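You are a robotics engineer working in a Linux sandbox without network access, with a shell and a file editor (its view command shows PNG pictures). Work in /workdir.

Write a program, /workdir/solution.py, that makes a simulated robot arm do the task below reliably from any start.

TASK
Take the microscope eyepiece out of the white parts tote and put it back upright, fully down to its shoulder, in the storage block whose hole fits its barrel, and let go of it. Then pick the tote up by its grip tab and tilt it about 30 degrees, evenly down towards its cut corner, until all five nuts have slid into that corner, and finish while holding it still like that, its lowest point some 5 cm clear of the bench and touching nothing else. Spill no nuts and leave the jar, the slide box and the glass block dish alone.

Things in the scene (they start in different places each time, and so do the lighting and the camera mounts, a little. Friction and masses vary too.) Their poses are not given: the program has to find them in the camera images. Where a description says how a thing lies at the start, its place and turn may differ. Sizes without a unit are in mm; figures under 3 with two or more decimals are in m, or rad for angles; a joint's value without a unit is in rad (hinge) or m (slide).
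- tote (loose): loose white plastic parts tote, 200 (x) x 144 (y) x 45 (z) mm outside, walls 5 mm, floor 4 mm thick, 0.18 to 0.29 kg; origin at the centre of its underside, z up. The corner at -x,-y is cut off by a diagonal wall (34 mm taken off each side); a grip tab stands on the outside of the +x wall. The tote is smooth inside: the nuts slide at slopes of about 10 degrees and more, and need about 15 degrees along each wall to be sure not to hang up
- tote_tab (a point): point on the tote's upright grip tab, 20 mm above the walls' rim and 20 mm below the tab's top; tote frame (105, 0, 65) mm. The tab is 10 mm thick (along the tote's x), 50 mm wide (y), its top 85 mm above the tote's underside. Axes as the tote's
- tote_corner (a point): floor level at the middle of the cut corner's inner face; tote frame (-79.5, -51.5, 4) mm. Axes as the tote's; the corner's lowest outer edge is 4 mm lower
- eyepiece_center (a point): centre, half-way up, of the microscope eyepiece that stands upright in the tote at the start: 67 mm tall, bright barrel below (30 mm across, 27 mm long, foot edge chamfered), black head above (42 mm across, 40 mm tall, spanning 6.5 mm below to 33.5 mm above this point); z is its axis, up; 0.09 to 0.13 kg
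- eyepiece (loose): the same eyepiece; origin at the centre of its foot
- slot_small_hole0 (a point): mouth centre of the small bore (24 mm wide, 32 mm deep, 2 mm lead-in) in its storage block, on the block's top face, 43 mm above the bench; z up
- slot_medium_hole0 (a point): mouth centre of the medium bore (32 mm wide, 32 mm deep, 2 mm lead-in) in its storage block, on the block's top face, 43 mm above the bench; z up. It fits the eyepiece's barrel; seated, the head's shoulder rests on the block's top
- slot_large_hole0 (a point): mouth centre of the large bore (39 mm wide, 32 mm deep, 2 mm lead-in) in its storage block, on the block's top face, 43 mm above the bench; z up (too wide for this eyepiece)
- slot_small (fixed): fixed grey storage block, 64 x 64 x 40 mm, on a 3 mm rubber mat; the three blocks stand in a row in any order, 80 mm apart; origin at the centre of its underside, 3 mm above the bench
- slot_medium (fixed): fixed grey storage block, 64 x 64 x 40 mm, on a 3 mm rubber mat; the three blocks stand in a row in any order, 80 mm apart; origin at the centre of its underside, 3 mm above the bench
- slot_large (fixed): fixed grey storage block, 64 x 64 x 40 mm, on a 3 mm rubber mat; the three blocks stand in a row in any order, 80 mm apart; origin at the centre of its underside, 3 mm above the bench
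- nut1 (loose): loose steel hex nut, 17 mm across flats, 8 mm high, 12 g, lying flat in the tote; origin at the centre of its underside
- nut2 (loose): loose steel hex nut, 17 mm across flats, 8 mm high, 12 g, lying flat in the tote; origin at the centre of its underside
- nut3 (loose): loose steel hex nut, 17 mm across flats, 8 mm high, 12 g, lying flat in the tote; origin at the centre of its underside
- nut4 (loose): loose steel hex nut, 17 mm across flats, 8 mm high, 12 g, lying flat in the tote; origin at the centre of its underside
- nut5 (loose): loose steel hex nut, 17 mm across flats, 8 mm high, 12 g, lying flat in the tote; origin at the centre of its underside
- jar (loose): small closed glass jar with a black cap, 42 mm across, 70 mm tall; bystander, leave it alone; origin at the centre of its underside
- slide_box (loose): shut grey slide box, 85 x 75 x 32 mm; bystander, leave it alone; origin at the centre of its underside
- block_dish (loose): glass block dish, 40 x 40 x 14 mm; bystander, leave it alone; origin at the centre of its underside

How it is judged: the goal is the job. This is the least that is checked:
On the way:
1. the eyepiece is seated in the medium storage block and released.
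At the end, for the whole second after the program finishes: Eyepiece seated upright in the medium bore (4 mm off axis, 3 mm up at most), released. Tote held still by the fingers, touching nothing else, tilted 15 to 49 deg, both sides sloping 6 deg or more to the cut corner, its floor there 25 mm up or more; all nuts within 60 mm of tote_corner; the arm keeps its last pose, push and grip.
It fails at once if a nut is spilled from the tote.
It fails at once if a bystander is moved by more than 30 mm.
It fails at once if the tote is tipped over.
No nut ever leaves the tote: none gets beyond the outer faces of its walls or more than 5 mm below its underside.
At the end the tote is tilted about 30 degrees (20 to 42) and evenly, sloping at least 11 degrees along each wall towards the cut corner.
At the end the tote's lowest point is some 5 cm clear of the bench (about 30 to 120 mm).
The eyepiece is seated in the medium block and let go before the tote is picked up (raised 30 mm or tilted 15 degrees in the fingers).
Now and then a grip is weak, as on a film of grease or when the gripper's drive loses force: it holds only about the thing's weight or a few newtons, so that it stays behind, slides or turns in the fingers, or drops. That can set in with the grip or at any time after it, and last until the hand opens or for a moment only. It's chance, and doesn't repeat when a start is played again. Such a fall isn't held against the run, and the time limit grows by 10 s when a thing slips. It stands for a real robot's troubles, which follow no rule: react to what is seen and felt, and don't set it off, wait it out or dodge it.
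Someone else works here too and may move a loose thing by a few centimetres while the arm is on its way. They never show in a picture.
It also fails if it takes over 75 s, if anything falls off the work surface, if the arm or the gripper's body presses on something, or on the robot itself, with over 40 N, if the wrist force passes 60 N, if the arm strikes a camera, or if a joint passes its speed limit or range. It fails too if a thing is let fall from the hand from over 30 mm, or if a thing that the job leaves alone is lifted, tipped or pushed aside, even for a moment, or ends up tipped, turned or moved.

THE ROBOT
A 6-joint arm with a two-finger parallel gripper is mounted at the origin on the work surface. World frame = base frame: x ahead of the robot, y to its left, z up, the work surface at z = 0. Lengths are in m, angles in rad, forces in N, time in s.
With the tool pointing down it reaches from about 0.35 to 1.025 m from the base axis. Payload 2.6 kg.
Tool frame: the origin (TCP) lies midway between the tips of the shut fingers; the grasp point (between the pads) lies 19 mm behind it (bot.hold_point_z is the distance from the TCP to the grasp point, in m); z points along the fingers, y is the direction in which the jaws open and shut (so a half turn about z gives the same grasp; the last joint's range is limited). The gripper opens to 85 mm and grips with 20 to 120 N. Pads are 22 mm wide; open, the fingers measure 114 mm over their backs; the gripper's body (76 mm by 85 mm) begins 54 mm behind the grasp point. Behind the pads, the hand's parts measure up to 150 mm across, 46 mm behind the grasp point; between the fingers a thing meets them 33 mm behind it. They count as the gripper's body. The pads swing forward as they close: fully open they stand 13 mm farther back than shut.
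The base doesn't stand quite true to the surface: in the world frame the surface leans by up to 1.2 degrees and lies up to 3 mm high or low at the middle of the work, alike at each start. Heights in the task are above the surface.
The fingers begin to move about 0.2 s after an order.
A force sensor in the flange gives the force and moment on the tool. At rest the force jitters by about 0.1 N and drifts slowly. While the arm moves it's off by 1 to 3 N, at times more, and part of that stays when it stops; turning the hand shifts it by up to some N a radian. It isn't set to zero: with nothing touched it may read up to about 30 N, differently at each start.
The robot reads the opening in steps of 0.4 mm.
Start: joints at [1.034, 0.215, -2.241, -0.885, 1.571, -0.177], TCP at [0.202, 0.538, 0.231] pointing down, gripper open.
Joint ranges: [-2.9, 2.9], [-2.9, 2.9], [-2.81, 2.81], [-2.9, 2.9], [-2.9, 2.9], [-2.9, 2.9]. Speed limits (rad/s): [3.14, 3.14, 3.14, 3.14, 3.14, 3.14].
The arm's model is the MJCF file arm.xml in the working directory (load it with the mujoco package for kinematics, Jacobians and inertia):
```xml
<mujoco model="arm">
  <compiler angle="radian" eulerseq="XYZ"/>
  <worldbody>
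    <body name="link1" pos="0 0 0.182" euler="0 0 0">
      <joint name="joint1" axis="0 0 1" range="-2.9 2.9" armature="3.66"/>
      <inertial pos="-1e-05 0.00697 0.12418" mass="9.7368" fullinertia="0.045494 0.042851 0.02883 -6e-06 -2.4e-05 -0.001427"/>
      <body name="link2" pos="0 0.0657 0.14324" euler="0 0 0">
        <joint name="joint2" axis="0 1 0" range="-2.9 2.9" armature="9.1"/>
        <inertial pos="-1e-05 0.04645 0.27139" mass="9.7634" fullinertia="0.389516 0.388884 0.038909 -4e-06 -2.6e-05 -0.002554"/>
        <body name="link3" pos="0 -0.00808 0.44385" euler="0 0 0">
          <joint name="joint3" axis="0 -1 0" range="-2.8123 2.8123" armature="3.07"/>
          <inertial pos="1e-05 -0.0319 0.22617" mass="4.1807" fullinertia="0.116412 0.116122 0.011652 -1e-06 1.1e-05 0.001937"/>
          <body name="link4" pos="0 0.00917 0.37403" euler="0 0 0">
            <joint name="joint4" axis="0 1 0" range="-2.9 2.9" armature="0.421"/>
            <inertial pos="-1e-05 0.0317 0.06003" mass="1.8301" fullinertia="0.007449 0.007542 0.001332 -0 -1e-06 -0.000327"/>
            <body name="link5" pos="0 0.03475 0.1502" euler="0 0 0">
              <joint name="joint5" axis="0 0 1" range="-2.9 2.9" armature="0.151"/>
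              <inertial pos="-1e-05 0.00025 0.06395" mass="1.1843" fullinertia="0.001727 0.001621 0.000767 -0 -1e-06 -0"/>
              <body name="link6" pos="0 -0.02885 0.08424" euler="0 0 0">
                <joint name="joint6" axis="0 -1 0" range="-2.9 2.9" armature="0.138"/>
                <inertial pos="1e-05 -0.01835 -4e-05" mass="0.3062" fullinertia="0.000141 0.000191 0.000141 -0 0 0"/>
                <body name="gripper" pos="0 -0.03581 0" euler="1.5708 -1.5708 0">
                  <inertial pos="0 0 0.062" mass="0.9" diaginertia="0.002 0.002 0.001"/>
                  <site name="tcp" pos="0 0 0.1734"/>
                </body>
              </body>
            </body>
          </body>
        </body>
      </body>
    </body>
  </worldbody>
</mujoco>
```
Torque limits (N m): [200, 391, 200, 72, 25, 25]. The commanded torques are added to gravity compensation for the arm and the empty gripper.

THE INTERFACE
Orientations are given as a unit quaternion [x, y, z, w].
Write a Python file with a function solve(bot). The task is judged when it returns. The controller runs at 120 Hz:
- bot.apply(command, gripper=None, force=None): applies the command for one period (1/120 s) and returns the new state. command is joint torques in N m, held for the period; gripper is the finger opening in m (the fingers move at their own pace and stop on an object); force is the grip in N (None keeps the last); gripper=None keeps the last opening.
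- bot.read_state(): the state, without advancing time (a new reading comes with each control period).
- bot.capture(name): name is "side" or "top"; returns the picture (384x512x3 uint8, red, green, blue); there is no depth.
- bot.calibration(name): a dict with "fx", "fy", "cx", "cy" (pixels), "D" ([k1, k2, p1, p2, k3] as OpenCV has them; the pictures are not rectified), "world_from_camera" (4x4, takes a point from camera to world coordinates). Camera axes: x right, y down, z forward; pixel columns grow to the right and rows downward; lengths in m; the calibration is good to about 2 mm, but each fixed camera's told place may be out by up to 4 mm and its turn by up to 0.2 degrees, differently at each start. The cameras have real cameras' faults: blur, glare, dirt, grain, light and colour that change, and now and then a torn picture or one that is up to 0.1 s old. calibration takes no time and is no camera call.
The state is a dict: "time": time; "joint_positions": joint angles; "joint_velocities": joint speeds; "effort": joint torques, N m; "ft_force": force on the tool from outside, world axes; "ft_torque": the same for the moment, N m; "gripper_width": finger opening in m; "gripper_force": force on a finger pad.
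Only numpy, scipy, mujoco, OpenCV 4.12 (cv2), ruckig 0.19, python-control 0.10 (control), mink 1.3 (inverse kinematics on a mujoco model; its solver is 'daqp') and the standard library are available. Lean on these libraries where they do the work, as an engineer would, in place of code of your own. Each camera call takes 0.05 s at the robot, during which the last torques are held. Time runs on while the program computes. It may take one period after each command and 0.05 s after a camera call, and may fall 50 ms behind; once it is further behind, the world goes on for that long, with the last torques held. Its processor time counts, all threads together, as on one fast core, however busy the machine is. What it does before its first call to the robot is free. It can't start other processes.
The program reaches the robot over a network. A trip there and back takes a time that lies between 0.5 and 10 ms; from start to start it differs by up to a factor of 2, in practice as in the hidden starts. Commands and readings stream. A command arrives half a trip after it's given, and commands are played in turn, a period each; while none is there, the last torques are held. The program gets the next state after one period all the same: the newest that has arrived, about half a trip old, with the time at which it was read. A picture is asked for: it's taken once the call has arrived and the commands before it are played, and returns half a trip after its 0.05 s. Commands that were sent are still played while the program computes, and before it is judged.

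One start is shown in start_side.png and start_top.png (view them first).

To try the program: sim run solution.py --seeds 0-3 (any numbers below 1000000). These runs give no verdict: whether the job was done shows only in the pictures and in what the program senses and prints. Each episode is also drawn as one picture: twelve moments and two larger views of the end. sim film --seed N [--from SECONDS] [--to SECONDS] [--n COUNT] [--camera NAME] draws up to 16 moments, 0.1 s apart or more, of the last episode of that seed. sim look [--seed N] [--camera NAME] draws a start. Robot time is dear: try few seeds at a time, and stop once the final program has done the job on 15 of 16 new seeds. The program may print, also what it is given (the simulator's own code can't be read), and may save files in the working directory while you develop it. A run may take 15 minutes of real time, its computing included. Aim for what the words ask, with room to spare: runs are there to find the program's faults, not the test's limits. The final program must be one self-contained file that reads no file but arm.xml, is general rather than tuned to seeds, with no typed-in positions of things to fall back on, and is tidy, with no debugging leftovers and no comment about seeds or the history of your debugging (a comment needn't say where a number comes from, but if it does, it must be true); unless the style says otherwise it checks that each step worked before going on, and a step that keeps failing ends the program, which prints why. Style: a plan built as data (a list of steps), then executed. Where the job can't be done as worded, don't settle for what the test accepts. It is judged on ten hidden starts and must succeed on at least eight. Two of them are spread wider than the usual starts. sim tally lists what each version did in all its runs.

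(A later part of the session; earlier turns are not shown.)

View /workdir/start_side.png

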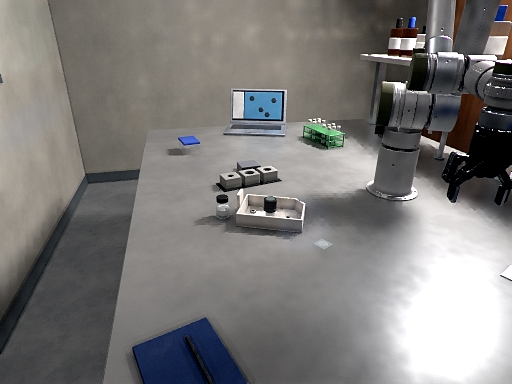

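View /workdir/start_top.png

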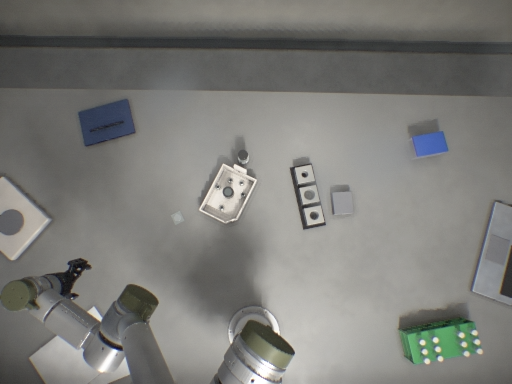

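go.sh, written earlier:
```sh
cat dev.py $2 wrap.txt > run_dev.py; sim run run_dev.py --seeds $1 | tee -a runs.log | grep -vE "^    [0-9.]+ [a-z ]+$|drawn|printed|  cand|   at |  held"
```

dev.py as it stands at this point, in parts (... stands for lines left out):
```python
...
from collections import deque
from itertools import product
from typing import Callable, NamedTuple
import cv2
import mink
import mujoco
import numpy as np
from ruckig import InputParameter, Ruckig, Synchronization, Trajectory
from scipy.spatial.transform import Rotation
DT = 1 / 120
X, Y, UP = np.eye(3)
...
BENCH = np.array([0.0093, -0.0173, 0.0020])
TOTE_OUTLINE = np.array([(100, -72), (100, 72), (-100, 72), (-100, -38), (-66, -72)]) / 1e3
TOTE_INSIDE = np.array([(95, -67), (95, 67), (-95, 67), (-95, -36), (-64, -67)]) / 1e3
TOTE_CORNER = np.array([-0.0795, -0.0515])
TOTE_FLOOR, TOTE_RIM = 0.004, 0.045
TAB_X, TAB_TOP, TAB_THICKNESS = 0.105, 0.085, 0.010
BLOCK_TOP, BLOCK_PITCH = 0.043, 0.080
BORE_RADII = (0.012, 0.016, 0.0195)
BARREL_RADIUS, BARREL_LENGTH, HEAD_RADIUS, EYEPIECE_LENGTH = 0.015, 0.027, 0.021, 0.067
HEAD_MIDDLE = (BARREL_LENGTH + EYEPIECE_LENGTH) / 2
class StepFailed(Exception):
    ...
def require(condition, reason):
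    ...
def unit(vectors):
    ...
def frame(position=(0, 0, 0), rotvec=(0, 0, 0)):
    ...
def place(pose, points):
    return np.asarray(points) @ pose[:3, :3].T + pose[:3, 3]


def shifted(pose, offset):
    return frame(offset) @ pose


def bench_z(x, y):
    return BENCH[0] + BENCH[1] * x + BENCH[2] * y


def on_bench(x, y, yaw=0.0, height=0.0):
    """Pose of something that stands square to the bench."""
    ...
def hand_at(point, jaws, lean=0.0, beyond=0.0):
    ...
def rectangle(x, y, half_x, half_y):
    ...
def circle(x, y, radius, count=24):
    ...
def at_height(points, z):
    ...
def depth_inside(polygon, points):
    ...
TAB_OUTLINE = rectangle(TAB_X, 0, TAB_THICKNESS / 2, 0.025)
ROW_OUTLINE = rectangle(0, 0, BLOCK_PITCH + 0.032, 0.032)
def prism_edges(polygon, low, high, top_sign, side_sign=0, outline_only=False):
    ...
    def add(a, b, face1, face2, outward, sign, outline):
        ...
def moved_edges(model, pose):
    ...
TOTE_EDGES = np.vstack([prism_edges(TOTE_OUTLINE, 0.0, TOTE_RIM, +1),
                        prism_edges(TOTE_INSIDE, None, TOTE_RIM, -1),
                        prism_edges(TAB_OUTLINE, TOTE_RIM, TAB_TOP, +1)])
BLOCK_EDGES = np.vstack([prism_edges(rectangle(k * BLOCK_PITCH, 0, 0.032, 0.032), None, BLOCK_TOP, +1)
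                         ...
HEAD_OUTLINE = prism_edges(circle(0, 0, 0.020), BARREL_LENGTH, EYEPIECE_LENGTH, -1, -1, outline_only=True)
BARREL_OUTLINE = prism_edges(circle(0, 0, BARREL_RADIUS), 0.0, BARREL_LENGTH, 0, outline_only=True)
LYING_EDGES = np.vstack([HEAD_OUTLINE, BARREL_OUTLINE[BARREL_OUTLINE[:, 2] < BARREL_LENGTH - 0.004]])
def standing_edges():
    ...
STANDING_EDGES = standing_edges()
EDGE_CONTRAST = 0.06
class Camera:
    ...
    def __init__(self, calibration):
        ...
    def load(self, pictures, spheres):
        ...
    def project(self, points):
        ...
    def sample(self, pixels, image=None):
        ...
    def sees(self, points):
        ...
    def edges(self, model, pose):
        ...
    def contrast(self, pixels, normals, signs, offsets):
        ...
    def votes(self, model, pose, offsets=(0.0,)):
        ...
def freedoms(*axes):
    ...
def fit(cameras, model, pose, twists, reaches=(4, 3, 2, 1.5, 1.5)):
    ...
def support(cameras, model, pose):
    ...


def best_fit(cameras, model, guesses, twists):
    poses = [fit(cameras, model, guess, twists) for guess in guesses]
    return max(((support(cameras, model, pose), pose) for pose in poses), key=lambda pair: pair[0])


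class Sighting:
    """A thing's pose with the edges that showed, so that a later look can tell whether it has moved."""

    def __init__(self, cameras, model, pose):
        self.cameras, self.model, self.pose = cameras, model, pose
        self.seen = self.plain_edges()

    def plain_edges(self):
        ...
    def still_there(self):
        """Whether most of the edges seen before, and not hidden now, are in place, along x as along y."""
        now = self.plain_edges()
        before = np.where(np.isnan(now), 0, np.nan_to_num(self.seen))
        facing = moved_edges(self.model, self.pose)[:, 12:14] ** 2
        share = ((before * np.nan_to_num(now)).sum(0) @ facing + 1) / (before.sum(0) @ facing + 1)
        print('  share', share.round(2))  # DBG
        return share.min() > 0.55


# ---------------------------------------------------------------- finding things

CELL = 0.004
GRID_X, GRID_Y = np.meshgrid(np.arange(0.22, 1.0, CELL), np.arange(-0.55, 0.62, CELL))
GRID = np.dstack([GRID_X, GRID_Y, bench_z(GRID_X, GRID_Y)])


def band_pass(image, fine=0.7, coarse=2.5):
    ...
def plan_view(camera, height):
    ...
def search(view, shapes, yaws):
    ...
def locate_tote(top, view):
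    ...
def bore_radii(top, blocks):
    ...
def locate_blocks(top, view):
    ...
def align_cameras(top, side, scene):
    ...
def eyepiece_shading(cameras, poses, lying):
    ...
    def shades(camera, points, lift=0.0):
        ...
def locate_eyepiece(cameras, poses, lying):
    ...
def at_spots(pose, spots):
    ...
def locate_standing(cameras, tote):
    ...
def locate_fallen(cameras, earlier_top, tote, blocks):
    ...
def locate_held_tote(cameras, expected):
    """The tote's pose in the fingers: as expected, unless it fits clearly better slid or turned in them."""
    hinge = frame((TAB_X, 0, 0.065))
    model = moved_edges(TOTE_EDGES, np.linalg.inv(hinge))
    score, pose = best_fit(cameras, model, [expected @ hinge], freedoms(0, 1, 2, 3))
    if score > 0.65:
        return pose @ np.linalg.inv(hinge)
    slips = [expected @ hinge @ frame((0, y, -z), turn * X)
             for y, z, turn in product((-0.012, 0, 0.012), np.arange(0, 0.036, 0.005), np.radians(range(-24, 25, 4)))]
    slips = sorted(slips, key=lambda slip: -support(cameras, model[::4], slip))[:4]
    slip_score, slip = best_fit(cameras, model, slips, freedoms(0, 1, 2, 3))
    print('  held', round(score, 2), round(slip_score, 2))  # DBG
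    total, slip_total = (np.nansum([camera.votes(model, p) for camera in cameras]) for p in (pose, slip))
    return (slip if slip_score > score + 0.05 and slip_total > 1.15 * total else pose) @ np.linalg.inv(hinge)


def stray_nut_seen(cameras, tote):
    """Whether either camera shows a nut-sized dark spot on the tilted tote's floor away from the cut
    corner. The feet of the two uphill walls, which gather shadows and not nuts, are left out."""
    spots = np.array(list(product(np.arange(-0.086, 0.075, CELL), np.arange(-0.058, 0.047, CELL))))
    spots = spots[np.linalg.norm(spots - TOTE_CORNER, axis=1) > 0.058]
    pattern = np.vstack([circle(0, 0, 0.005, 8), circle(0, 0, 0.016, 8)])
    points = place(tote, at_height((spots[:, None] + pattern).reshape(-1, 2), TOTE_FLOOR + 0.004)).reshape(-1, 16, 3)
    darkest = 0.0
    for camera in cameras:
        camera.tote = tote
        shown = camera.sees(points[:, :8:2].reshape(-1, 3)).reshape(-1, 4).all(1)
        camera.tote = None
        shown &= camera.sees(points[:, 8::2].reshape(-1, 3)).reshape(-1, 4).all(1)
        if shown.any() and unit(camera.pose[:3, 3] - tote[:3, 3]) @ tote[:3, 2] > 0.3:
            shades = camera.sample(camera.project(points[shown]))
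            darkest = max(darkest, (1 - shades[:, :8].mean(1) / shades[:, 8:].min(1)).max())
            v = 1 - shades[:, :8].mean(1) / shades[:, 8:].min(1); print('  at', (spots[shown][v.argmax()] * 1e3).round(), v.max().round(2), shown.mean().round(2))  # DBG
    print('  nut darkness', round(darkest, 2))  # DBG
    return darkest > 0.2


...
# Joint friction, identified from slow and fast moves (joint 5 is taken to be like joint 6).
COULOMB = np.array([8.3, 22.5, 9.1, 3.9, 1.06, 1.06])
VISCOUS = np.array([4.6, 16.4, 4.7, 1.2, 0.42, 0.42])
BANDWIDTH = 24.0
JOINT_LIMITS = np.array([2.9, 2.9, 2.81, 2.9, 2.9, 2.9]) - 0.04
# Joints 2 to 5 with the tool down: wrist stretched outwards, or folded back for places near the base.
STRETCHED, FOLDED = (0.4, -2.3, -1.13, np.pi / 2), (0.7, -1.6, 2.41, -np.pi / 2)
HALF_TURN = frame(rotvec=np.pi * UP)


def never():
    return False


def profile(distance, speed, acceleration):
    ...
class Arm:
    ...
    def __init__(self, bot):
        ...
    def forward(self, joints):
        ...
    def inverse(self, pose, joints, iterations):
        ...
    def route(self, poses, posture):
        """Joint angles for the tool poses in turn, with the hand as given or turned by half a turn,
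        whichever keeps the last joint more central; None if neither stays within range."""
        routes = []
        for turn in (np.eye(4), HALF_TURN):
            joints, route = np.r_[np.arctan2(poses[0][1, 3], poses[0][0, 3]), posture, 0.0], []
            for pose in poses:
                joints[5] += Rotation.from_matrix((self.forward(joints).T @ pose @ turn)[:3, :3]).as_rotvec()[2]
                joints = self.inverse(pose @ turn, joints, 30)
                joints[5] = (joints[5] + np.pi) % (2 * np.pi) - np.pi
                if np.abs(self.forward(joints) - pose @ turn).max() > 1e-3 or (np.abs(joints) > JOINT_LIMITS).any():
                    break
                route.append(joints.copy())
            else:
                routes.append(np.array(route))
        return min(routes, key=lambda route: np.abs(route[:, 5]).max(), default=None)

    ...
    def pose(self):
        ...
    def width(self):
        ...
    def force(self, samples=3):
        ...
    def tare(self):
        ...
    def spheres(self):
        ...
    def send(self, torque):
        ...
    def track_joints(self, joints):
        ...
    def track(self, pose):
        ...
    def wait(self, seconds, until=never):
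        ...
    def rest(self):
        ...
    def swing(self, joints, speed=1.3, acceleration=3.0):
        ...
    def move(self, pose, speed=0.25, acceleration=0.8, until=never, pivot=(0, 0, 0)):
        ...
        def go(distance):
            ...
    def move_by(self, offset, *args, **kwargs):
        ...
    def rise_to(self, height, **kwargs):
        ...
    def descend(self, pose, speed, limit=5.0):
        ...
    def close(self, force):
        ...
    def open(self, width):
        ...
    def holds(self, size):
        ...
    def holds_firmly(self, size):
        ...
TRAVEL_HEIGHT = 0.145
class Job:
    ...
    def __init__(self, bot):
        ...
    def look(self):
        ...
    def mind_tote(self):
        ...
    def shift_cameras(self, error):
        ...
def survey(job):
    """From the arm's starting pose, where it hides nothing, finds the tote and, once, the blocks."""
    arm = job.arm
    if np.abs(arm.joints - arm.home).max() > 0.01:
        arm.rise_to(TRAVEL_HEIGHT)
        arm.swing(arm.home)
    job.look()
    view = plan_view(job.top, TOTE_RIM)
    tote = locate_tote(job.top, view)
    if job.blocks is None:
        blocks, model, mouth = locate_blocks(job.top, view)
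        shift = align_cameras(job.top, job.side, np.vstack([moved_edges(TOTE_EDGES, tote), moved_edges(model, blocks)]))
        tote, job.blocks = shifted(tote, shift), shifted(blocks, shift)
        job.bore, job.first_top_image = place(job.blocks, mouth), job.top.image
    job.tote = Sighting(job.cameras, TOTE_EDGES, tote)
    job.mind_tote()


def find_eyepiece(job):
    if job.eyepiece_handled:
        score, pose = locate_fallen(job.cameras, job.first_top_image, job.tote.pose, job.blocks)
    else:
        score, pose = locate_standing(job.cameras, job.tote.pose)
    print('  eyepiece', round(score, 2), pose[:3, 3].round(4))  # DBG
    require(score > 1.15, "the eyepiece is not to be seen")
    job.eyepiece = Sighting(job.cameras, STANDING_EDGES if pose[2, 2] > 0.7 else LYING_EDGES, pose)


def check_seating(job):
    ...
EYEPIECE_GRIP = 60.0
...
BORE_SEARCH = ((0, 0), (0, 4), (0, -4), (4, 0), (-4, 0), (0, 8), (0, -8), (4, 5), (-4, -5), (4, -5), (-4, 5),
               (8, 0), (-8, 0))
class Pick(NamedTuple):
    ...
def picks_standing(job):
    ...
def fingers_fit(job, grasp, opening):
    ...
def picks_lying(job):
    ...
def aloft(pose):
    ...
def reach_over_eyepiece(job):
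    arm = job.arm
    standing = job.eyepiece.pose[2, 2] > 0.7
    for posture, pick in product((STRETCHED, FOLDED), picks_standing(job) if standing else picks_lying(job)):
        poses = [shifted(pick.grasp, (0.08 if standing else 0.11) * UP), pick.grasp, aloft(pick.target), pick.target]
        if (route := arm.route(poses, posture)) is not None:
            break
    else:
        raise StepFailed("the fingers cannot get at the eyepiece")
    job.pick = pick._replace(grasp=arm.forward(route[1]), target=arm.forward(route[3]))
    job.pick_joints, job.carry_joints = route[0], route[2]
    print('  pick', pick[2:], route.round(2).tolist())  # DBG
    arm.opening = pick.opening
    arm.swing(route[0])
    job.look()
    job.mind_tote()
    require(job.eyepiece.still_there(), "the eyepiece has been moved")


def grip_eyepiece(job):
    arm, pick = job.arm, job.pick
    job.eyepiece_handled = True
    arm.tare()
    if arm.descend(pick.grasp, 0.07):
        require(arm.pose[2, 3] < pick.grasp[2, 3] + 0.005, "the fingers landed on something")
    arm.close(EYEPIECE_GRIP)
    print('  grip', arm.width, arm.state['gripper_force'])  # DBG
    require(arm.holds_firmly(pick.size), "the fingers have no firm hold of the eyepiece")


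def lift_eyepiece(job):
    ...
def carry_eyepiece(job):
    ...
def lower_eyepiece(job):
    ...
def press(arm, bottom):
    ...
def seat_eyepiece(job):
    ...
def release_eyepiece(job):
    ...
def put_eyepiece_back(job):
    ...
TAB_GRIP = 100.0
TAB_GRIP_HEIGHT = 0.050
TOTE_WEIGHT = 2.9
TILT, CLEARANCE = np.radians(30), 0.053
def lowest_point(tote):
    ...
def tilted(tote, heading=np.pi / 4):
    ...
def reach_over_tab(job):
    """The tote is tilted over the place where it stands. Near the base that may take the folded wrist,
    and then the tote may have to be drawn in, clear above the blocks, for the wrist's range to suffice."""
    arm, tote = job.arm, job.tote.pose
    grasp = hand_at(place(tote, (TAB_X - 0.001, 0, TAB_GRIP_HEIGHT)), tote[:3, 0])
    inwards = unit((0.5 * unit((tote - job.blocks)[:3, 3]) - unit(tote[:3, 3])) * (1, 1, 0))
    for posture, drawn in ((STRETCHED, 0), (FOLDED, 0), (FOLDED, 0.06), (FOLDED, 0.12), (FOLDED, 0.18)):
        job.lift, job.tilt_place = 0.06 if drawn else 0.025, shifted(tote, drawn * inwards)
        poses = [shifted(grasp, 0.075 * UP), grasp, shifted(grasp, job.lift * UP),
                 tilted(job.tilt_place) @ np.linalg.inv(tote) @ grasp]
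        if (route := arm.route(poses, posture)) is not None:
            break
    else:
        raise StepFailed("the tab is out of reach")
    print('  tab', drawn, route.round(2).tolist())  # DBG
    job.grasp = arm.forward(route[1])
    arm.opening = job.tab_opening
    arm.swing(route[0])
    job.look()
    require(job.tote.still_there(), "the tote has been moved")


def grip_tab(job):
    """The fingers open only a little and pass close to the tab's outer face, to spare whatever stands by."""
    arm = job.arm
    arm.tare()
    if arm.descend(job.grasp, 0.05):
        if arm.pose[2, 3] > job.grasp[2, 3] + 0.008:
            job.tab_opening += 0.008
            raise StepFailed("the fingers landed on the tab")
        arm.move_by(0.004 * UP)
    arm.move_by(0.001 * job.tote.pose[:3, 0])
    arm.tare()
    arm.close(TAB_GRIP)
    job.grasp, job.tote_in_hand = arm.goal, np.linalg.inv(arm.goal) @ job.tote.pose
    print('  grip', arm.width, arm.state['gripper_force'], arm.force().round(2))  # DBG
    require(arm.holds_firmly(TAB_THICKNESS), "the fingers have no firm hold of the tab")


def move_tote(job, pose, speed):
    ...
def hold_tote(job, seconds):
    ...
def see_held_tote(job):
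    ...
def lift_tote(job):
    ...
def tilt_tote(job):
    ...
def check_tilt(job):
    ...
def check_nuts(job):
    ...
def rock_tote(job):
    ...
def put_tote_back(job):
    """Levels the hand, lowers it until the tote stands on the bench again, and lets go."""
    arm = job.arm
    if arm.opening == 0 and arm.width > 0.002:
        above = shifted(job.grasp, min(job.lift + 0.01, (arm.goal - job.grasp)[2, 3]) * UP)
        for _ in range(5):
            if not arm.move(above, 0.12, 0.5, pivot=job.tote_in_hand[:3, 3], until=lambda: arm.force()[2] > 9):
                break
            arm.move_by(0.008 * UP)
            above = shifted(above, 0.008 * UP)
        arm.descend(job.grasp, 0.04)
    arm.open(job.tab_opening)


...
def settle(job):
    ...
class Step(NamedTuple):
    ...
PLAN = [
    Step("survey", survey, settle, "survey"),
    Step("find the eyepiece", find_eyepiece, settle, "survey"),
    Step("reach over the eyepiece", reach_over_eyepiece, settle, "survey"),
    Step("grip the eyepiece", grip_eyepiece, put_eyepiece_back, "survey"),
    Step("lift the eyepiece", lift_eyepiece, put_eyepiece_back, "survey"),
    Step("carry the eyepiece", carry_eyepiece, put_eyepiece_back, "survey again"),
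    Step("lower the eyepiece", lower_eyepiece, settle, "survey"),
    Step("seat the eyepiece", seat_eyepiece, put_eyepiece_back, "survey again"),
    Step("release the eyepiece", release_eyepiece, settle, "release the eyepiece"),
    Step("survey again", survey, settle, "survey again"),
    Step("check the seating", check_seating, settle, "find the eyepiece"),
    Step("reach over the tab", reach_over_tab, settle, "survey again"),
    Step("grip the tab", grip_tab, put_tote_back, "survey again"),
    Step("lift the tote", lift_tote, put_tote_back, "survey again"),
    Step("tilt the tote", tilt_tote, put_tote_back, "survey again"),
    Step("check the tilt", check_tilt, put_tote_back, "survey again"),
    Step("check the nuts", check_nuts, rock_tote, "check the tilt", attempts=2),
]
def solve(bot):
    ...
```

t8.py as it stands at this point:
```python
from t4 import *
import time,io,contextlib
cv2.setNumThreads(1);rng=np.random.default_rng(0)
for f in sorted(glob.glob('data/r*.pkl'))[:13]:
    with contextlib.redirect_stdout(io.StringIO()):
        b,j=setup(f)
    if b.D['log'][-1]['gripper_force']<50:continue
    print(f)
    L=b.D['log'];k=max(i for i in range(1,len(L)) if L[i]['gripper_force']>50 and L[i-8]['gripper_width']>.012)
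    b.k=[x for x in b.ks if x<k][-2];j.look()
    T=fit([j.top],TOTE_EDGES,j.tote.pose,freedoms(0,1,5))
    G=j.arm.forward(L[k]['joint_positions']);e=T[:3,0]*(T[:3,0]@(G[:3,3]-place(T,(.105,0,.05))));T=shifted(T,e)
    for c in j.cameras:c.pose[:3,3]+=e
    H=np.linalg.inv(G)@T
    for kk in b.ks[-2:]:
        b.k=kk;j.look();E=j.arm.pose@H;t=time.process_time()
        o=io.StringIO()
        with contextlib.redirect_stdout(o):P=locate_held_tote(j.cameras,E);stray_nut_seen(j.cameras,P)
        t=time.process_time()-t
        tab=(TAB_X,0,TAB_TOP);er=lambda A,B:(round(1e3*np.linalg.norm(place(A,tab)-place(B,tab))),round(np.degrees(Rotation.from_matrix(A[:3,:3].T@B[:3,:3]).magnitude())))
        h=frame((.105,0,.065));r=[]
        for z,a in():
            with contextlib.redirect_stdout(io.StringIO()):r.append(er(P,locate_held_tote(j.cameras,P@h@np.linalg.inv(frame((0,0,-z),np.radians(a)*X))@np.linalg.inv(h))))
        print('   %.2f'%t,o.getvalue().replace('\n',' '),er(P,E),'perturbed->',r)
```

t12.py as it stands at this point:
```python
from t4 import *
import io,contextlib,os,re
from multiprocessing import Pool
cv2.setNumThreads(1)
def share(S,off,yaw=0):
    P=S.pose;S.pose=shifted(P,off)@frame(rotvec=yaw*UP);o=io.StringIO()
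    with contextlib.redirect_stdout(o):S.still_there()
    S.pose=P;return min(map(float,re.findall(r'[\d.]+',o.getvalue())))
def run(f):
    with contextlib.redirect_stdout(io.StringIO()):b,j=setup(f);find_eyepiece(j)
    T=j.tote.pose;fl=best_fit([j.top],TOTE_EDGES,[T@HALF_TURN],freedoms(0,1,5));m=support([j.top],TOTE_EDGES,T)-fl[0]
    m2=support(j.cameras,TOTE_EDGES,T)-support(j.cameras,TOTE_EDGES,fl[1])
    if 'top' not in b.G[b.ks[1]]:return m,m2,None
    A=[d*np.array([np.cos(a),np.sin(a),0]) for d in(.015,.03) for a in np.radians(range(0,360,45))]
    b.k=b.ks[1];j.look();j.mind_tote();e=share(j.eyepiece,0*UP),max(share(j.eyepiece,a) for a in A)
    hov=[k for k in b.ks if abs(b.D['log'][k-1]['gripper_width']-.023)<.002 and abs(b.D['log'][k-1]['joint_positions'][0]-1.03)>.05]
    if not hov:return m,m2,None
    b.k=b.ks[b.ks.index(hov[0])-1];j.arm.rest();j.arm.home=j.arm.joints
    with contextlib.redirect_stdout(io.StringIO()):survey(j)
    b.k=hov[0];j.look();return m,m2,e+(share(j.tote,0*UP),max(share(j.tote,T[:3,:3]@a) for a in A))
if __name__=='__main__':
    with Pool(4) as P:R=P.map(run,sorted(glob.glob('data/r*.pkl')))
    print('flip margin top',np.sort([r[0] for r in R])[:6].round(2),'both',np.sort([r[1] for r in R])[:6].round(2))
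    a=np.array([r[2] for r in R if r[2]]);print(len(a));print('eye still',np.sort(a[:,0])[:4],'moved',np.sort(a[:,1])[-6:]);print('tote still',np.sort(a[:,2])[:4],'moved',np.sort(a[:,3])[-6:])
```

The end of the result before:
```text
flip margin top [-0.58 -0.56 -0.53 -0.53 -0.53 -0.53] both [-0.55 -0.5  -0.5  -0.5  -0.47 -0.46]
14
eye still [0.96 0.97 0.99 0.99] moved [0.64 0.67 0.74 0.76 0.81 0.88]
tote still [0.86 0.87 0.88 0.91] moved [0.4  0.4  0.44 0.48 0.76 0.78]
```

```bash
cd /workdir; python - <<'E'
s=open('dev.py').read()
s=s.replace('''class Sighting:''','''def recheck(cameras, model, expected, others, twists):
    """The pose fitted from the expected one, unless one of the others explains the pictures clearly better."""
    score, pose = best_fit(cameras, model, [expected], twists)
    if score > 0.85:
        return pose
    sparse = model[::max(1, len(model) // 90)]
    others = sorted(others, key=lambda other: -support(cameras, sparse, other))[:4]
    other_score, other = best_fit(cameras, model, others, twists)
    total, other_total = (np.nansum([camera.votes(model, p) for camera in cameras]) for p in (pose, other))
    print('  held', round(score, 2), round(other_score, 2), round(other_total / max(total, 1), 2))  # DBG
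    return other if other_score > score + 0.05 and other_total > 1.15 * total else pose


class Sighting:''')
s=s.replace('''        """Whether most of the edges seen before, and not hidden now, are in place, along x as along y."""''','''        """Whether most of the edges seen before, and not hidden now, are in place, along x as along y,
        and the thing is not better seen somewhere nearby."""''')
s=s.replace('''        print('  share', share.round(2))  # DBG
        return share.min() > 0.55
''','''        nearby = [shifted(self.pose, (x, y, 0)) for x, y in product(np.linspace(-0.045, 0.045, 11), repeat=2)]
        level_slides = np.c_[self.pose[:2, :3], np.zeros((2, 3))]
        moved = np.linalg.norm((recheck(self.cameras, self.model, self.pose, nearby, level_slides) - self.pose)[:2, 3])
        print('  share', share.round(2), round(moved * 1e3, 1))  # DBG
        return share.min() > 0.55 and moved < 0.008
''')
a=s.index('    """The tote\'s pose in the fingers');b=s.index('def stray_nut_seen')
s=s[:a]+'''    """The tote's pose in the fingers, between which it can only slide or turn about the jaws' direction."""
    hinge = frame((TAB_X, 0, 0.065))
    slips = [expected @ hinge @ frame((0, y, -z), turn * X)
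             for y, z, turn in product((-0.012, 0, 0.012), np.arange(0, 0.036, 0.007), np.radians(range(-24, 25, 6)))]
    model = moved_edges(TOTE_EDGES, np.linalg.inv(hinge))
    return recheck(cameras, model, expected @ hinge, slips, freedoms(0, 1, 2, 3)) @ np.linalg.inv(hinge)


'''+s[b:]
s=s.replace('''    arm.close(EYEPIECE_GRIP)
''','''    job.look()
    job.mind_tote()
    require(job.eyepiece.still_there(), "the eyepiece has been moved")
    arm.close(EYEPIECE_GRIP)
''')
s=s.replace('''    arm.move_by(0.001 * job.tote.pose[:3, 0])
''','''    job.look()
    require(job.tote.still_there(), "the tote has been moved")
    arm.move_by(0.001 * job.tote.pose[:3, 0])
''')
s=s.replace('''        for _ in range(5):
            if not arm.move(above, 0.12, 0.5, pivot=job.tote_in_hand[:3, 3], until=lambda: arm.force()[2] > 9):
                break
            arm.move_by(0.008 * UP)
            above = shifted(above, 0.008 * UP)
        arm.descend(job.grasp, 0.04)
''','''        for _ in range(5):
            if not arm.move(above, 0.12, 0.5, pivot=job.tote_in_hand[:3, 3],
                            until=lambda: arm.force()[2] > 9 or dropped()) or dropped():
                break
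            arm.move_by(0.008 * UP)
            above = shifted(above, 0.008 * UP)
        if not dropped():
            arm.descend(job.grasp, 0.04)
''').replace('''    if arm.opening == 0 and arm.width > 0.002:
''','''
    def dropped():
        return arm.width < 0.002

    if arm.opening == 0 and not dropped():
''')
open('dev.py','w').write(s)
t=open('t12.py').read()
t=t.replace("""o=io.StringIO()
    with contextlib.redirect_stdout(o):S.still_there()
    S.pose=P;return min(map(float,re.findall(r'[\\d.]+',o.getvalue())))""","""o=io.StringIO()
    with contextlib.redirect_stdout(o):r=S.still_there()
    S.pose=P;return float(r)""").replace("    T=j.tote.pose;fl","    j.top.tote=j.side.tote=None\n    T=j.tote.pose;fl").replace("max(share","np.mean(list(share").replace("for a in A)\n","for a in A))\n").replace("for a in A))\nif","for a in A)))\nif").replace("(.015,.03)","(.02,.035)")
open('t12.py','w').write(t)
E
OMP_NUM_THREADS=1 OPENBLAS_NUM_THREADS=1 python t12.py; OMP_NUM_THREADS=1 python t8.py | grep -v pkl | sed 's/  at \[[^]]*\] [-0-9.]* [0-9.]*//g' | cut -c1-80
```

```text
flip margin top [0.14 0.14 0.15 0.15 0.15 0.15] both [0.07 0.07 0.07 0.15 0.16 0.16]
14
eye still [1. 1. 1. 1.] moved [0. 0. 0. 0. 0. 0.]
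tote still [1. 1. 1. 1.] moved [0. 0. 0. 0. 0. 0.]
   0.50   held 0.78 0.78 1.0     nut darkness 0.57  (2, 0) perturbed-> []
   0.47   held 0.66 0.66 1.0     nut darkness 0.05  (4, 0) perturbed-> []
   0.50   held 0.61 0.62 1.02     nut darkness 0.0  (1, 0) perturbed-> []
   0.44   held 0.47 0.56 0.9    nut darkness 0.08  (3, 0) perturbed-> []
   0.46   held 0.7 0.73 0.98     nut darkness 0.34  (1, 0) perturbed-> []
   0.46   held 0.63 0.64 1.02     nut darkness 0.0  (1, 0) perturbed-> []
   0.41   held 0.52 0.58 1.11     nut darkness 0.32  (1, 0) perturbed-> []
   0.50   held 0.56 0.56 1.0     nut darkness 0.08  (2, 1) perturbed-> []
   0.42   held 0.69 0.7 1.01     nut darkness 0.29  (2, 0) perturbed-> []
   0.48   held 0.6 0.63 1.04     nut darkness 0.0  (3, 0) perturbed-> []
   0.47   held 0.25 0.43 1.7     nut darkness 0.36  (13, 1) perturbed-> []
   0.47   held 0.4 0.41 1.02     nut darkness 0.05  (13, 0) perturbed-> []
   0.44   held 0.69 0.69 1.0     nut darkness 0.24  (2, 0) perturbed-> []
   0.47   held 0.74 0.74 1.0     nut darkness 0.06  (3, 0) perturbed-> []
   0.43   held 0.54 0.54 1.0    nut darkness 0.22  (2, 1) perturbed-> []
   0.41   held 0.4 0.43 0.84    nut darkness 0.12  (5, 1) perturbed-> []
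   0.40   held 0.68 0.69 1.02     nut darkness 0.33  (1, 0) perturbed-> []
   0.33   held 0.27 0.31 1.16   nut darkness 0.0  (1, 0) perturbed-> []
   0.45   held 0.76 0.77 1.0     nut darkness 0.4  (2, 0) perturbed-> []
   0.67   held 0.59 0.59 1.0     nut darkness 0.05  (3, 0) perturbed-> []
   0.48   held 0.8 0.82 1.02     nut darkness 0.36  (2, 0) perturbed-> []
   0.44   held 0.56 0.6 1.09    nut darkness 0.0  (2, 0) perturbed-> []
   0.46   held 0.77 0.78 1.01     nut darkness 0.42  (2, 0) perturbed-> []
   0.47   held 0.59 0.6 1.01     nut darkness 0.01  (4, 0) perturbed-> []
```

```bash
cd /workdir; sed -i 's/uniform(0.4,2.6)/uniform(0.7,1.6)/' drop.txt; bash go.sh 24-26 drop.txt | grep -v "  tab \|peaks\|  tote " | cut -c1-110
cat > drop2.txt <<'E'

_send=Arm.send
def _s(self,tau):
    if not hasattr(self,'t0') and self.state['gripper_force']>80 and self.pose[2,3]>0.13: self.t0=self.state['time']
    if hasattr(self,'t0') and self.state['time']<self.t0+0.3:
        o=self.opening;self.opening=0.014;_send(self,tau);self.opening=o
    else:_send(self,tau)
Arm.send=_s
E
bash go.sh 27 drop2.txt | cut -c1-110; ls -t pics | head -1
```

```text
seed 24: ran (29.52 s, 3.42 s of it while the program computed)
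    data/r876589240.pkl
      eyepiece 1.98 [0.5941 0.0135 0.003 ]
      pick (0.042, 0.066, True) [[-0.15, 0.52, -2.25, -1.19, 1.57, -0.51], [-0.15, 0.75, -2.25, -1.41, 1.57, -
      share [1. 1.] 2.7
      share [0.74 0.86] 8.6
    4.6 s, 'grip the eyepiece' failed: the eyepiece has been moved.
      eyepiece 1.97 [0.5941 0.0135 0.003 ]
      pick (0.042, 0.066, True) [[-0.15, 0.52, -2.25, -1.19, 1.57, -0.51], [-0.15, 0.75, -2.25, -1.41, 1.57, -
      share [1. 1.] 2.8
      share [0.74 0.86] 8.3
    12.4 s, 'grip the eyepiece' failed: the eyepiece has been moved.
      eyepiece 1.97 [0.5942 0.0136 0.003 ]
      pick (0.042, 0.066, True) [[-0.15, 0.52, -2.25, -1.19, 1.57, -0.51], [-0.15, 0.75, -2.25, -1.41, 1.57, -
      share [1. 1.] 2.8
      share [0.73 0.86] 8.6
    20.0 s, 'grip the eyepiece' failed: the eyepiece has been moved.
      eyepiece 1.98 [0.5941 0.0135 0.003 ]
      pick (0.042, 0.066, True) [[-0.15, 0.52, -2.25, -1.19, 1.57, -0.51], [-0.15, 0.75, -2.25, -1.41, 1.57, -
      share [1. 1.] 3.0
      share [0.75 0.87] 9.0
    27.5 s, 'grip the eyepiece' failed: the eyepiece has been moved.
    Giving up: 'grip the eyepiece' has failed 4 times.
seed 25: ran (35.61 s, 4.87 s of it while the program computed)
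    data/r876914699.pkl
      eyepiece 1.97 [0.4829 0.1123 0.0052]
      pick (0.042, 0.066, True) [[0.02, 0.43, -2.52, -1.36, 1.57, -0.53], [0.02, 0.74, -2.52, -1.67, 1.57, -0.
      share [0.99 0.95] 0.7
      share [0.79 0.84] 2.3
      grip 0.040664 62.19105005264282
    7.1 s, 'carry the eyepiece' failed: the eyepiece slipped out of the fingers.
      seated 0.27 [ 0.0025 -0.0034  0.0019]
    9.6 s, 'check the seating' failed: the eyepiece is not seated.
      eyepiece 1.55 [ 0.631  -0.0714  0.0192]
      pick (0.042, 0.06, True) [[-0.13, 1.19, -2.32, -2.66, 1.26, 0.33], [-0.13, 1.48, -2.12, -2.75, 1.26, 0.3
      share [0.86 0.78] 49.7
    13.6 s, 'reach over the eyepiece' failed: the eyepiece has been moved.
      eyepiece 1.57 [ 0.6312 -0.0711  0.0192]
      pick (0.042, 0.06, True) [[-0.13, 1.19, -2.32, -2.67, 1.27, 0.32], [-0.13, 1.48, -2.12, -2.75, 1.27, 0.3
      share [0.91 0.89] 10.0
    20.4 s, 'reach over the eyepiece' failed: the eyepiece has been moved.
      eyepiece 1.56 [ 0.6316 -0.0714  0.0192]
      pick (0.042, 0.06, True) [[-0.13, 1.19, -2.32, -2.66, 1.26, 0.33], [-0.13, 1.48, -2.12, -2.74, 1.26, 0.3
      share [0.88 0.79] 10.4
    26.7 s, 'reach over the eyepiece' failed: the eyepiece has been moved.
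      eyepiece 1.55 [ 0.6303 -0.0715  0.0193]
      pick (0.042, 0.06, True) [[-0.13, 1.19, -2.32, -2.65, 1.25, 0.34], [-0.13, 1.48, -2.13, -2.74, 1.25, 0.3
      share [0.91 0.87] 10.3
    33.3 s, 'reach over the eyepiece' failed: the eyepiece has been moved.
    Giving up: 'reach over the eyepiece' has failed 4 times.
seed 26: ran (34.09 s, 4.61 s of it while the program computed)
    data/r876526058.pkl
      eyepiece 1.74 [0.628  0.0732 0.0026]
      pick (0.042, 0.066, True) [[-0.05, 0.57, -2.14, -1.12, 1.57, 0.04], [-0.05, 0.77, -2.14, -1.32, 1.57, 0.
      share [1. 1.] 1.8
      share [1. 1.] 2.3
      grip 0.040664 62.57633686065674
    7.6 s, 'carry the eyepiece' failed: the eyepiece slipped out of the fingers.
      seated 0.17 [ 0.0018 -0.0036  0.0014]
    10.3 s, 'check the seating' failed: the eyepiece is not seated.
      eyepiece 1.46 [ 0.5718 -0.1277  0.0202]
      pick (0.042, 0.054000000000000006, False) [[-0.43, 0.54, -2.21, -1.16, 1.57, 0.69], [-0.43, 0.84, -2.2, 
      share [0.84 0.88] 16.2
    13.8 s, 'reach over the eyepiece' failed: the eyepiece has been moved.
      eyepiece 1.47 [ 0.572  -0.1277  0.0202]
      pick (0.042, 0.054000000000000006, False) [[-0.43, 0.54, -2.21, -1.16, 1.57, 0.69], [-0.43, 0.84, -2.2, 
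      share [0.85 0.88] 15.1
    19.8 s, 'reach over the eyepiece' failed: the eyepiece has been moved.
      eyepiece 1.47 [ 0.5719 -0.1278  0.0202]
      pick (0.042, 0.054000000000000006, False) [[-0.43, 0.54, -2.21, -1.16, 1.57, 0.69], [-0.43, 0.84, -2.2, 
      share [0.84 0.88] 21.3
    25.9 s, 'reach over the eyepiece' failed: the eyepiece has been moved.
      eyepiece 1.47 [ 0.5721 -0.1277  0.0202]
      pick (0.042, 0.054000000000000006, False) [[-0.43, 0.54, -2.21, -1.16, 1.57, 0.7], [-0.43, 0.84, -2.2, -
      share [0.84 0.88] 15.7
    31.9 s, 'reach over the eyepiece' failed: the eyepiece has been moved.
    Giving up: 'reach over the eyepiece' has failed 4 times.
3 run
seed 27: ran (38.93 s, 2.48 s of it while the program computed)
  peaks (forces smoothed over 0.04 s; joint_speed as a share of its limit): {'wrist_N': 11.32, 'joint_speed': 
    data/r950090068.pkl
      tote 0.84 [0.5517 0.086 ] -132
      eyepiece 1.79 [0.5624 0.1217 0.0038]
      pick (0.042, 0.066, True) [[0.03, 0.5, -2.3, -1.22, 1.57, 0.77], [0.03, 0.74, -2.3, -1.45, 1.57, 0.77], 
      share [1. 1.] 0.7
      share [0.82 0.96] 5.4
      grip 0.040664 62.62446999549866
      seat 0 0 0.0264 [-0.0002 -0.0005] [-1.6  1.9  7.9] 62.55825161933899
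      tote 0.79 [0.5489 0.0872] -132
      seated 0.86 [-0.0018  0.      0.0012]
      tab 0 [[-0.19, 0.39, -2.56, -1.36, 1.57, 0.54], [-0.19, 0.7, -2.57, -1.68, 1.57, 0.54], [-0.19, 0.6, -2.
      share [0.97 0.97] 0.3
      share [0.98 0.98] 0.4
      grip 0.008602 97.62163639068604 [0.19 0.31 2.96]
      see slide 1.5 turn 0.1 [-0.1 -0.4 -3.1] 0.008602 [ 0.6 -0.7] 0.024
    23.0 s, 'tilt the tote' failed: the grip on the tab gave way.
      tote 0.83 [0.5212 0.0853] -140
      seated 0.86 [-0.0017  0.      0.0015]
      tab 0 [[-0.19, 0.36, -2.66, -1.44, 1.57, 0.69], [-0.19, 0.73, -2.67, -1.81, 1.57, 0.69], [-0.19, 0.61, -
      share [0.95 0.97] 0.1
      share [0.96 0.97] 0.2
      grip 0.008602 97.45532155036926 [-0.43  0.46  3.81]
      see slide 1.2 turn 0.2 [-0.1 -0.4 -3.3] 0.008602 [ 0.7 -0.5] 0.024
      see slide 1.7 turn 0.2 [ 1.  -0.2 -1.8] 0.008602 [21.5 19.7] 0.052
      nut darkness 0.07
    Done: the eyepiece is seated and the tote is held tilted towards its cut corner.
1 run
film_68_27.png
```

```bash
cd /workdir; python - <<'E'
s=open('dev.py').read()
a=s.index('def recheck');b=s.index('# ---------------------------------------------------------------- finding things')
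s=s[:a]+'''def better_pose(cameras, model, expected, others, twists):
    """A pose, fitted from one of the others, that explains the pictures clearly better than any near
    the expected one; None if there is none."""
    score, pose = best_fit(cameras, model, [expected], twists)
    sparse = model[::max(1, len(model) // 90)]
    others = sorted(others, key=lambda other: -support(cameras, sparse, other))[:4]
    other_score, other = best_fit(cameras, model, others, twists)
    total, other_total = (np.nansum([camera.votes(model, p) for camera in cameras]) for p in (pose, other))
    print('  held', round(score, 2), round(other_score, 2), round(other_total / max(total, 1), 2))  # DBG
    return other if other_score > score + 0.06 and other_total > 1.2 * total else None


class Sighting:
    """A thing's pose with the edges that showed, so that a later look can tell whether it has moved.
    If the previous sighting seemed to have moved and yet this clear view agrees with it, looks past
    the arm are misleading for this thing, and they are not heeded again."""

    def __init__(self, cameras, model, pose, previous=None):
        self.cameras, self.model, self.pose = cameras, model, pose
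        self.seen = self.plain_edges()
        self.doubted = self.settled = (previous is not None and previous.doubted
                                       and np.abs(pose - previous.pose)[:3].max(0) @ (0.05, 0.05, 0, 1) < 0.007)

    def plain_edges(self):
        votes = np.array([camera.votes(self.model, self.pose, (-0.4, 0, 0.4)) for camera in self.cameras])
        return np.where(self.model[:, 15] == 0, np.nan, (2 * votes - 1).clip(0))

    def edges_in_place(self):
        """Whether most of the edges seen before, and not hidden now, still show, along x as along y."""
        now = self.plain_edges()
        before = np.where(np.isnan(now), 0, np.nan_to_num(self.seen))
        facing = moved_edges(self.model, self.pose)[:, 12:14] ** 2
        share = ((before * np.nan_to_num(now)).sum(0) @ facing + 1) / (before.sum(0) @ facing + 1)
        print('  share', share.round(2))  # DBG
        return share.min() > 0.55

    def seen_nearby(self):
        nearby = [shifted(self.pose, (x, y, 0)) for x, y in product(np.linspace(-0.045, 0.045, 11), repeat=2)]
        pose = better_pose(self.cameras, self.model, self.pose, nearby, np.c_[self.pose[:2, :3], np.zeros((2, 3))])
        return pose is not None and np.linalg.norm((pose - self.pose)[:2, 3]) > 0.012

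    def still_there(self, search_nearby=False):
        if self.settled:
            return True
        self.doubted = not self.edges_in_place() or (search_nearby and self.seen_nearby())
        return not self.doubted


'''+s[b:]
s=s.replace('''    return recheck(cameras, model, expected @ hinge, slips, freedoms(0, 1, 2, 3)) @ np.linalg.inv(hinge)
''','''    twists = freedoms(0, 1, 2, 3)
    pose = better_pose(cameras, model, expected @ hinge, slips, twists)
    return (fit(cameras, model, expected @ hinge, twists) if pose is None else pose) @ np.linalg.inv(hinge)
''')
s=s.replace("Sighting(job.cameras, TOTE_EDGES, tote)","Sighting(job.cameras, TOTE_EDGES, tote, job.tote)").replace("    job.eyepiece = Sighting(job.cameras, STANDING_EDGES if pose[2, 2] > 0.7 else LYING_EDGES, pose)","    job.eyepiece = Sighting(job.cameras, STANDING_EDGES if upright(pose) else LYING_EDGES, pose, job.eyepiece)")
s=s.replace("    standing = job.eyepiece.pose[2, 2] > 0.7","    standing = upright(job.eyepiece.pose)")
s=s.replace('''def bench_z(''','''def upright(pose):
    return pose[2, 2] > 0.7


def bench_z(''')
s=s.replace('''    job.mind_tote()
    require(job.eyepiece.still_there(), "the eyepiece has been moved")


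''','''    job.mind_tote()
    require(job.eyepiece.still_there(search_nearby=standing), "the eyepiece has been moved")


''')
s=s.replace('''    arm.swing(route[0])
    job.look()
    require(job.tote.still_there(), "the''','''    arm.swing(route[0])
    job.look()
    require(job.tote.still_there(search_nearby=True), "the''')
s=s.replace('''                if np.abs(self.forward(joints) - pose @ turn).max() > 1e-3 or (np.abs(joints) > JOINT_LIMITS).any():
                    break
''','''                missed = np.abs(self.forward(joints) - pose @ turn).max() > 1e-3
                if missed or (np.abs(joints) > JOINT_LIMITS).any() or self.data.body("link4").xpos[2] < LOWEST_WRIST:
                    break
''').replace("None if neither stays within range.","None if neither stays in range and clear of the bench.").replace("HALF_TURN = frame","LOWEST_WRIST = 0.16\nHALF_TURN = frame")
open('dev.py','w').write(s)
t=open('t12.py').read()
t=t.replace("r=S.still_there()","r=S.still_there(True)")
open('t12.py','w').write(t)
E
OMP_NUM_THREADS=1 OPENBLAS_NUM_THREADS=1 python t12.py;  bash go.sh 24-26 drop.txt | grep -v "  tab \|  tote " | cut -c1-120
```

```text
flip margin top [0.14 0.14 0.15 0.15 0.15 0.15] both [0.07 0.07 0.07 0.15 0.16 0.16]
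15
eye still [1. 1. 1. 1.] moved [0.0625 0.0625 0.0625 0.125  0.125  0.125 ]
tote still [1. 1. 1. 1.] moved [0. 0. 0. 0. 0. 0.]
seed 24: ran (25.44 s, 1.75 s of it while the program computed)
  peaks (forces smoothed over 0.04 s; joint_speed as a share of its limit): {'wrist_N': 6.62, 'joint_speed': 0.42}
    data/r1068782225.pkl
      eyepiece 1.98 [0.5941 0.0135 0.003 ]
      pick (0.042, 0.066, True) [[-0.15, 0.52, -2.25, -1.19, 1.57, -0.51], [-0.15, 0.75, -2.25, -1.41, 1.57, -0.51], [-0
      share [1. 1.]
      share [0.74 0.86]
      grip 0.040664 62.41266131401062
      seat 0 0 -0.0046 [0.0005 0.0002] [-0.  -0.5  1.1] 0.0
    8.9 s, 'seat the eyepiece' failed: the eyepiece slipped out of the fingers.
      seated 0.41 [ 0.0012 -0.0056  0.0005]
      share [0.98 0.98]
      share [0.98 0.96]
      grip 0.008602 98.31593871116638 [-0.13  0.47  3.18]
      see slide 4.6 turn 0.3 [ 0.4 -0.5 -2.3] 0.008602 [-0.5 -0.6] 0.023
      see slide 4.2 turn 0.2 [ 0.3  0.7 -3.4] 0.008602 [20.3 19.7] 0.052
      nut darkness 0.11
    Done: the eyepiece is seated and the tote is held tilted towards its cut corner.
seed 25: ran (46.15 s, 2.35 s of it while the program computed)
  peaks (forces smoothed over 0.04 s; joint_speed as a share of its limit): {'wrist_N': 18.7, 'joint_speed': 0.42}
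    data/r1068756813.pkl
      eyepiece 1.97 [0.4829 0.1123 0.0052]
      pick (0.042, 0.066, True) [[0.02, 0.43, -2.52, -1.36, 1.57, -0.53], [0.02, 0.74, -2.52, -1.67, 1.57, -0.53], [-0.3
      share [0.99 0.95]
      share [0.8  0.84]
      grip 0.040664 62.15698599815369
      seat 0 0 -0.0046 [0.0006 0.0001] [ 0.7 -0.8  0.3] 0.0
    8.9 s, 'seat the eyepiece' failed: the eyepiece slipped out of the fingers.
      seated 0.26 [ 0.0018 -0.0031  0.002 ]
    12.2 s, 'check the seating' failed: the eyepiece is not seated.
      eyepiece 1.62 [ 0.5322 -0.3281  0.0204]
      pick (0.042, 0.06, True) [[-0.38, 0.73, -2.18, -1.32, 0.78, 1.56], [-0.38, 1.02, -2.11, -1.55, 0.78, 1.56], [-0.36
      share [0.91 0.97]
      share [0.73 0.72]
      grip 0.040273 61.946797370910645
      seat 0 0 -0.0024 [-0.0015  0.0003] [0.6 0.4 7.6] 62.060526609420776
      seat 0 4 -0.0022 [-0.0014  0.0031] [ 1.2  2.  16.8] 62.82026767730713
      seat 0 -4 -0.0023 [-0.0014 -0.0034] [ 0.1  0.7 19.3] 62.80752897262573
      seat 4 0 -0.0026 [-0.0044 -0.0009] [ 0.5  2.1 12.3] 62.38027095794678
      seat -4 0 0.0242 [0.0202 0.0004] [ 1.1 -0.1  8.1] 61.98500633239746
      seated 0.82 [-0.002   0.0004  0.0013]
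      share [0.96 0.96]
      share [0.99 0.99]
      grip 0.008602 98.33941698074341 [-1.56 -0.69  7.05]
      see slide 1.3 turn 0.1 [ 0.3  0.6 -3. ] 0.008602 [0.6 0.7] 0.024
      see slide 2.9 turn 0.0 [ 0.6  0.8 -3.1] 0.008602 [21.2 21.4] 0.052
      nut darkness 0.0
    Done: the eyepiece is seated and the tote is held tilted towards its cut corner.
seed 26: ran (45.89 s, 2.7 s of it while the program computed)
  peaks (forces smoothed over 0.04 s; joint_speed as a share of its limit): {'wrist_N': 8.62, 'joint_speed': 0.42}
    data/r1068763687.pkl
      eyepiece 1.74 [0.628  0.0732 0.0026]
      pick (0.042, 0.066, True) [[-0.05, 0.57, -2.14, -1.12, 1.57, 0.04], [-0.05, 0.77, -2.14, -1.32, 1.57, 0.04], [-0.5
      share [1. 1.]
      share [1. 1.]
      grip 0.040664 62.57954478263855
    7.4 s, 'carry the eyepiece' failed: the eyepiece slipped out of the fingers.
      seated 0.17 [ 0.0016 -0.0032  0.0017]
    10.1 s, 'check the seating' failed: the eyepiece is not seated.
      eyepiece 1.52 [ 0.4357 -0.0556  0.0227]
      pick (0.042, 0.06, True) [[-0.83, 0.26, -2.61, -0.88, 2.25, -2.17], [-0.83, 0.77, -2.63, -1.4, 2.25, -2.17], [-0.5
      share [0.41 0.56]
    13.9 s, 'reach over the eyepiece' failed: the eyepiece has been moved.
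      eyepiece 1.54 [ 0.4289 -0.0528  0.0228]
      pick (0.042, 0.06, True) [[-0.84, 0.25, -2.63, -0.89, 2.25, -2.18], [-0.84, 0.77, -2.65, -1.43, 2.25, -2.18], [-0.
      share [0.97 0.92]
      share [0.66 0.7 ]
      grip 0.039882 63.08182954788208
      seat 0 0 0.0256 [ 0.0196 -0.0005] [2.1 0.1 9.2] 63.24780464172363
      seated 0.69 [-0.0005  0.0002  0.0011]
      share [0.83 0.85]
      share [0.84 0.94]
      grip 0.008602 97.83501863479614 [-0.65  0.49  2.11]
      see slide 1.7 turn 0.5 [ 0.5  0.3 -3.5] 0.008602 [0.1 0.5] 0.023
      see slide 1.8 turn 0.2 [-0.7  0.6 -3.1] 0.008602 [20.6 21.5] 0.054
      nut darkness 0.0
    Done: the eyepiece is seated and the tote is held tilted towards its cut corner.
3 run
```

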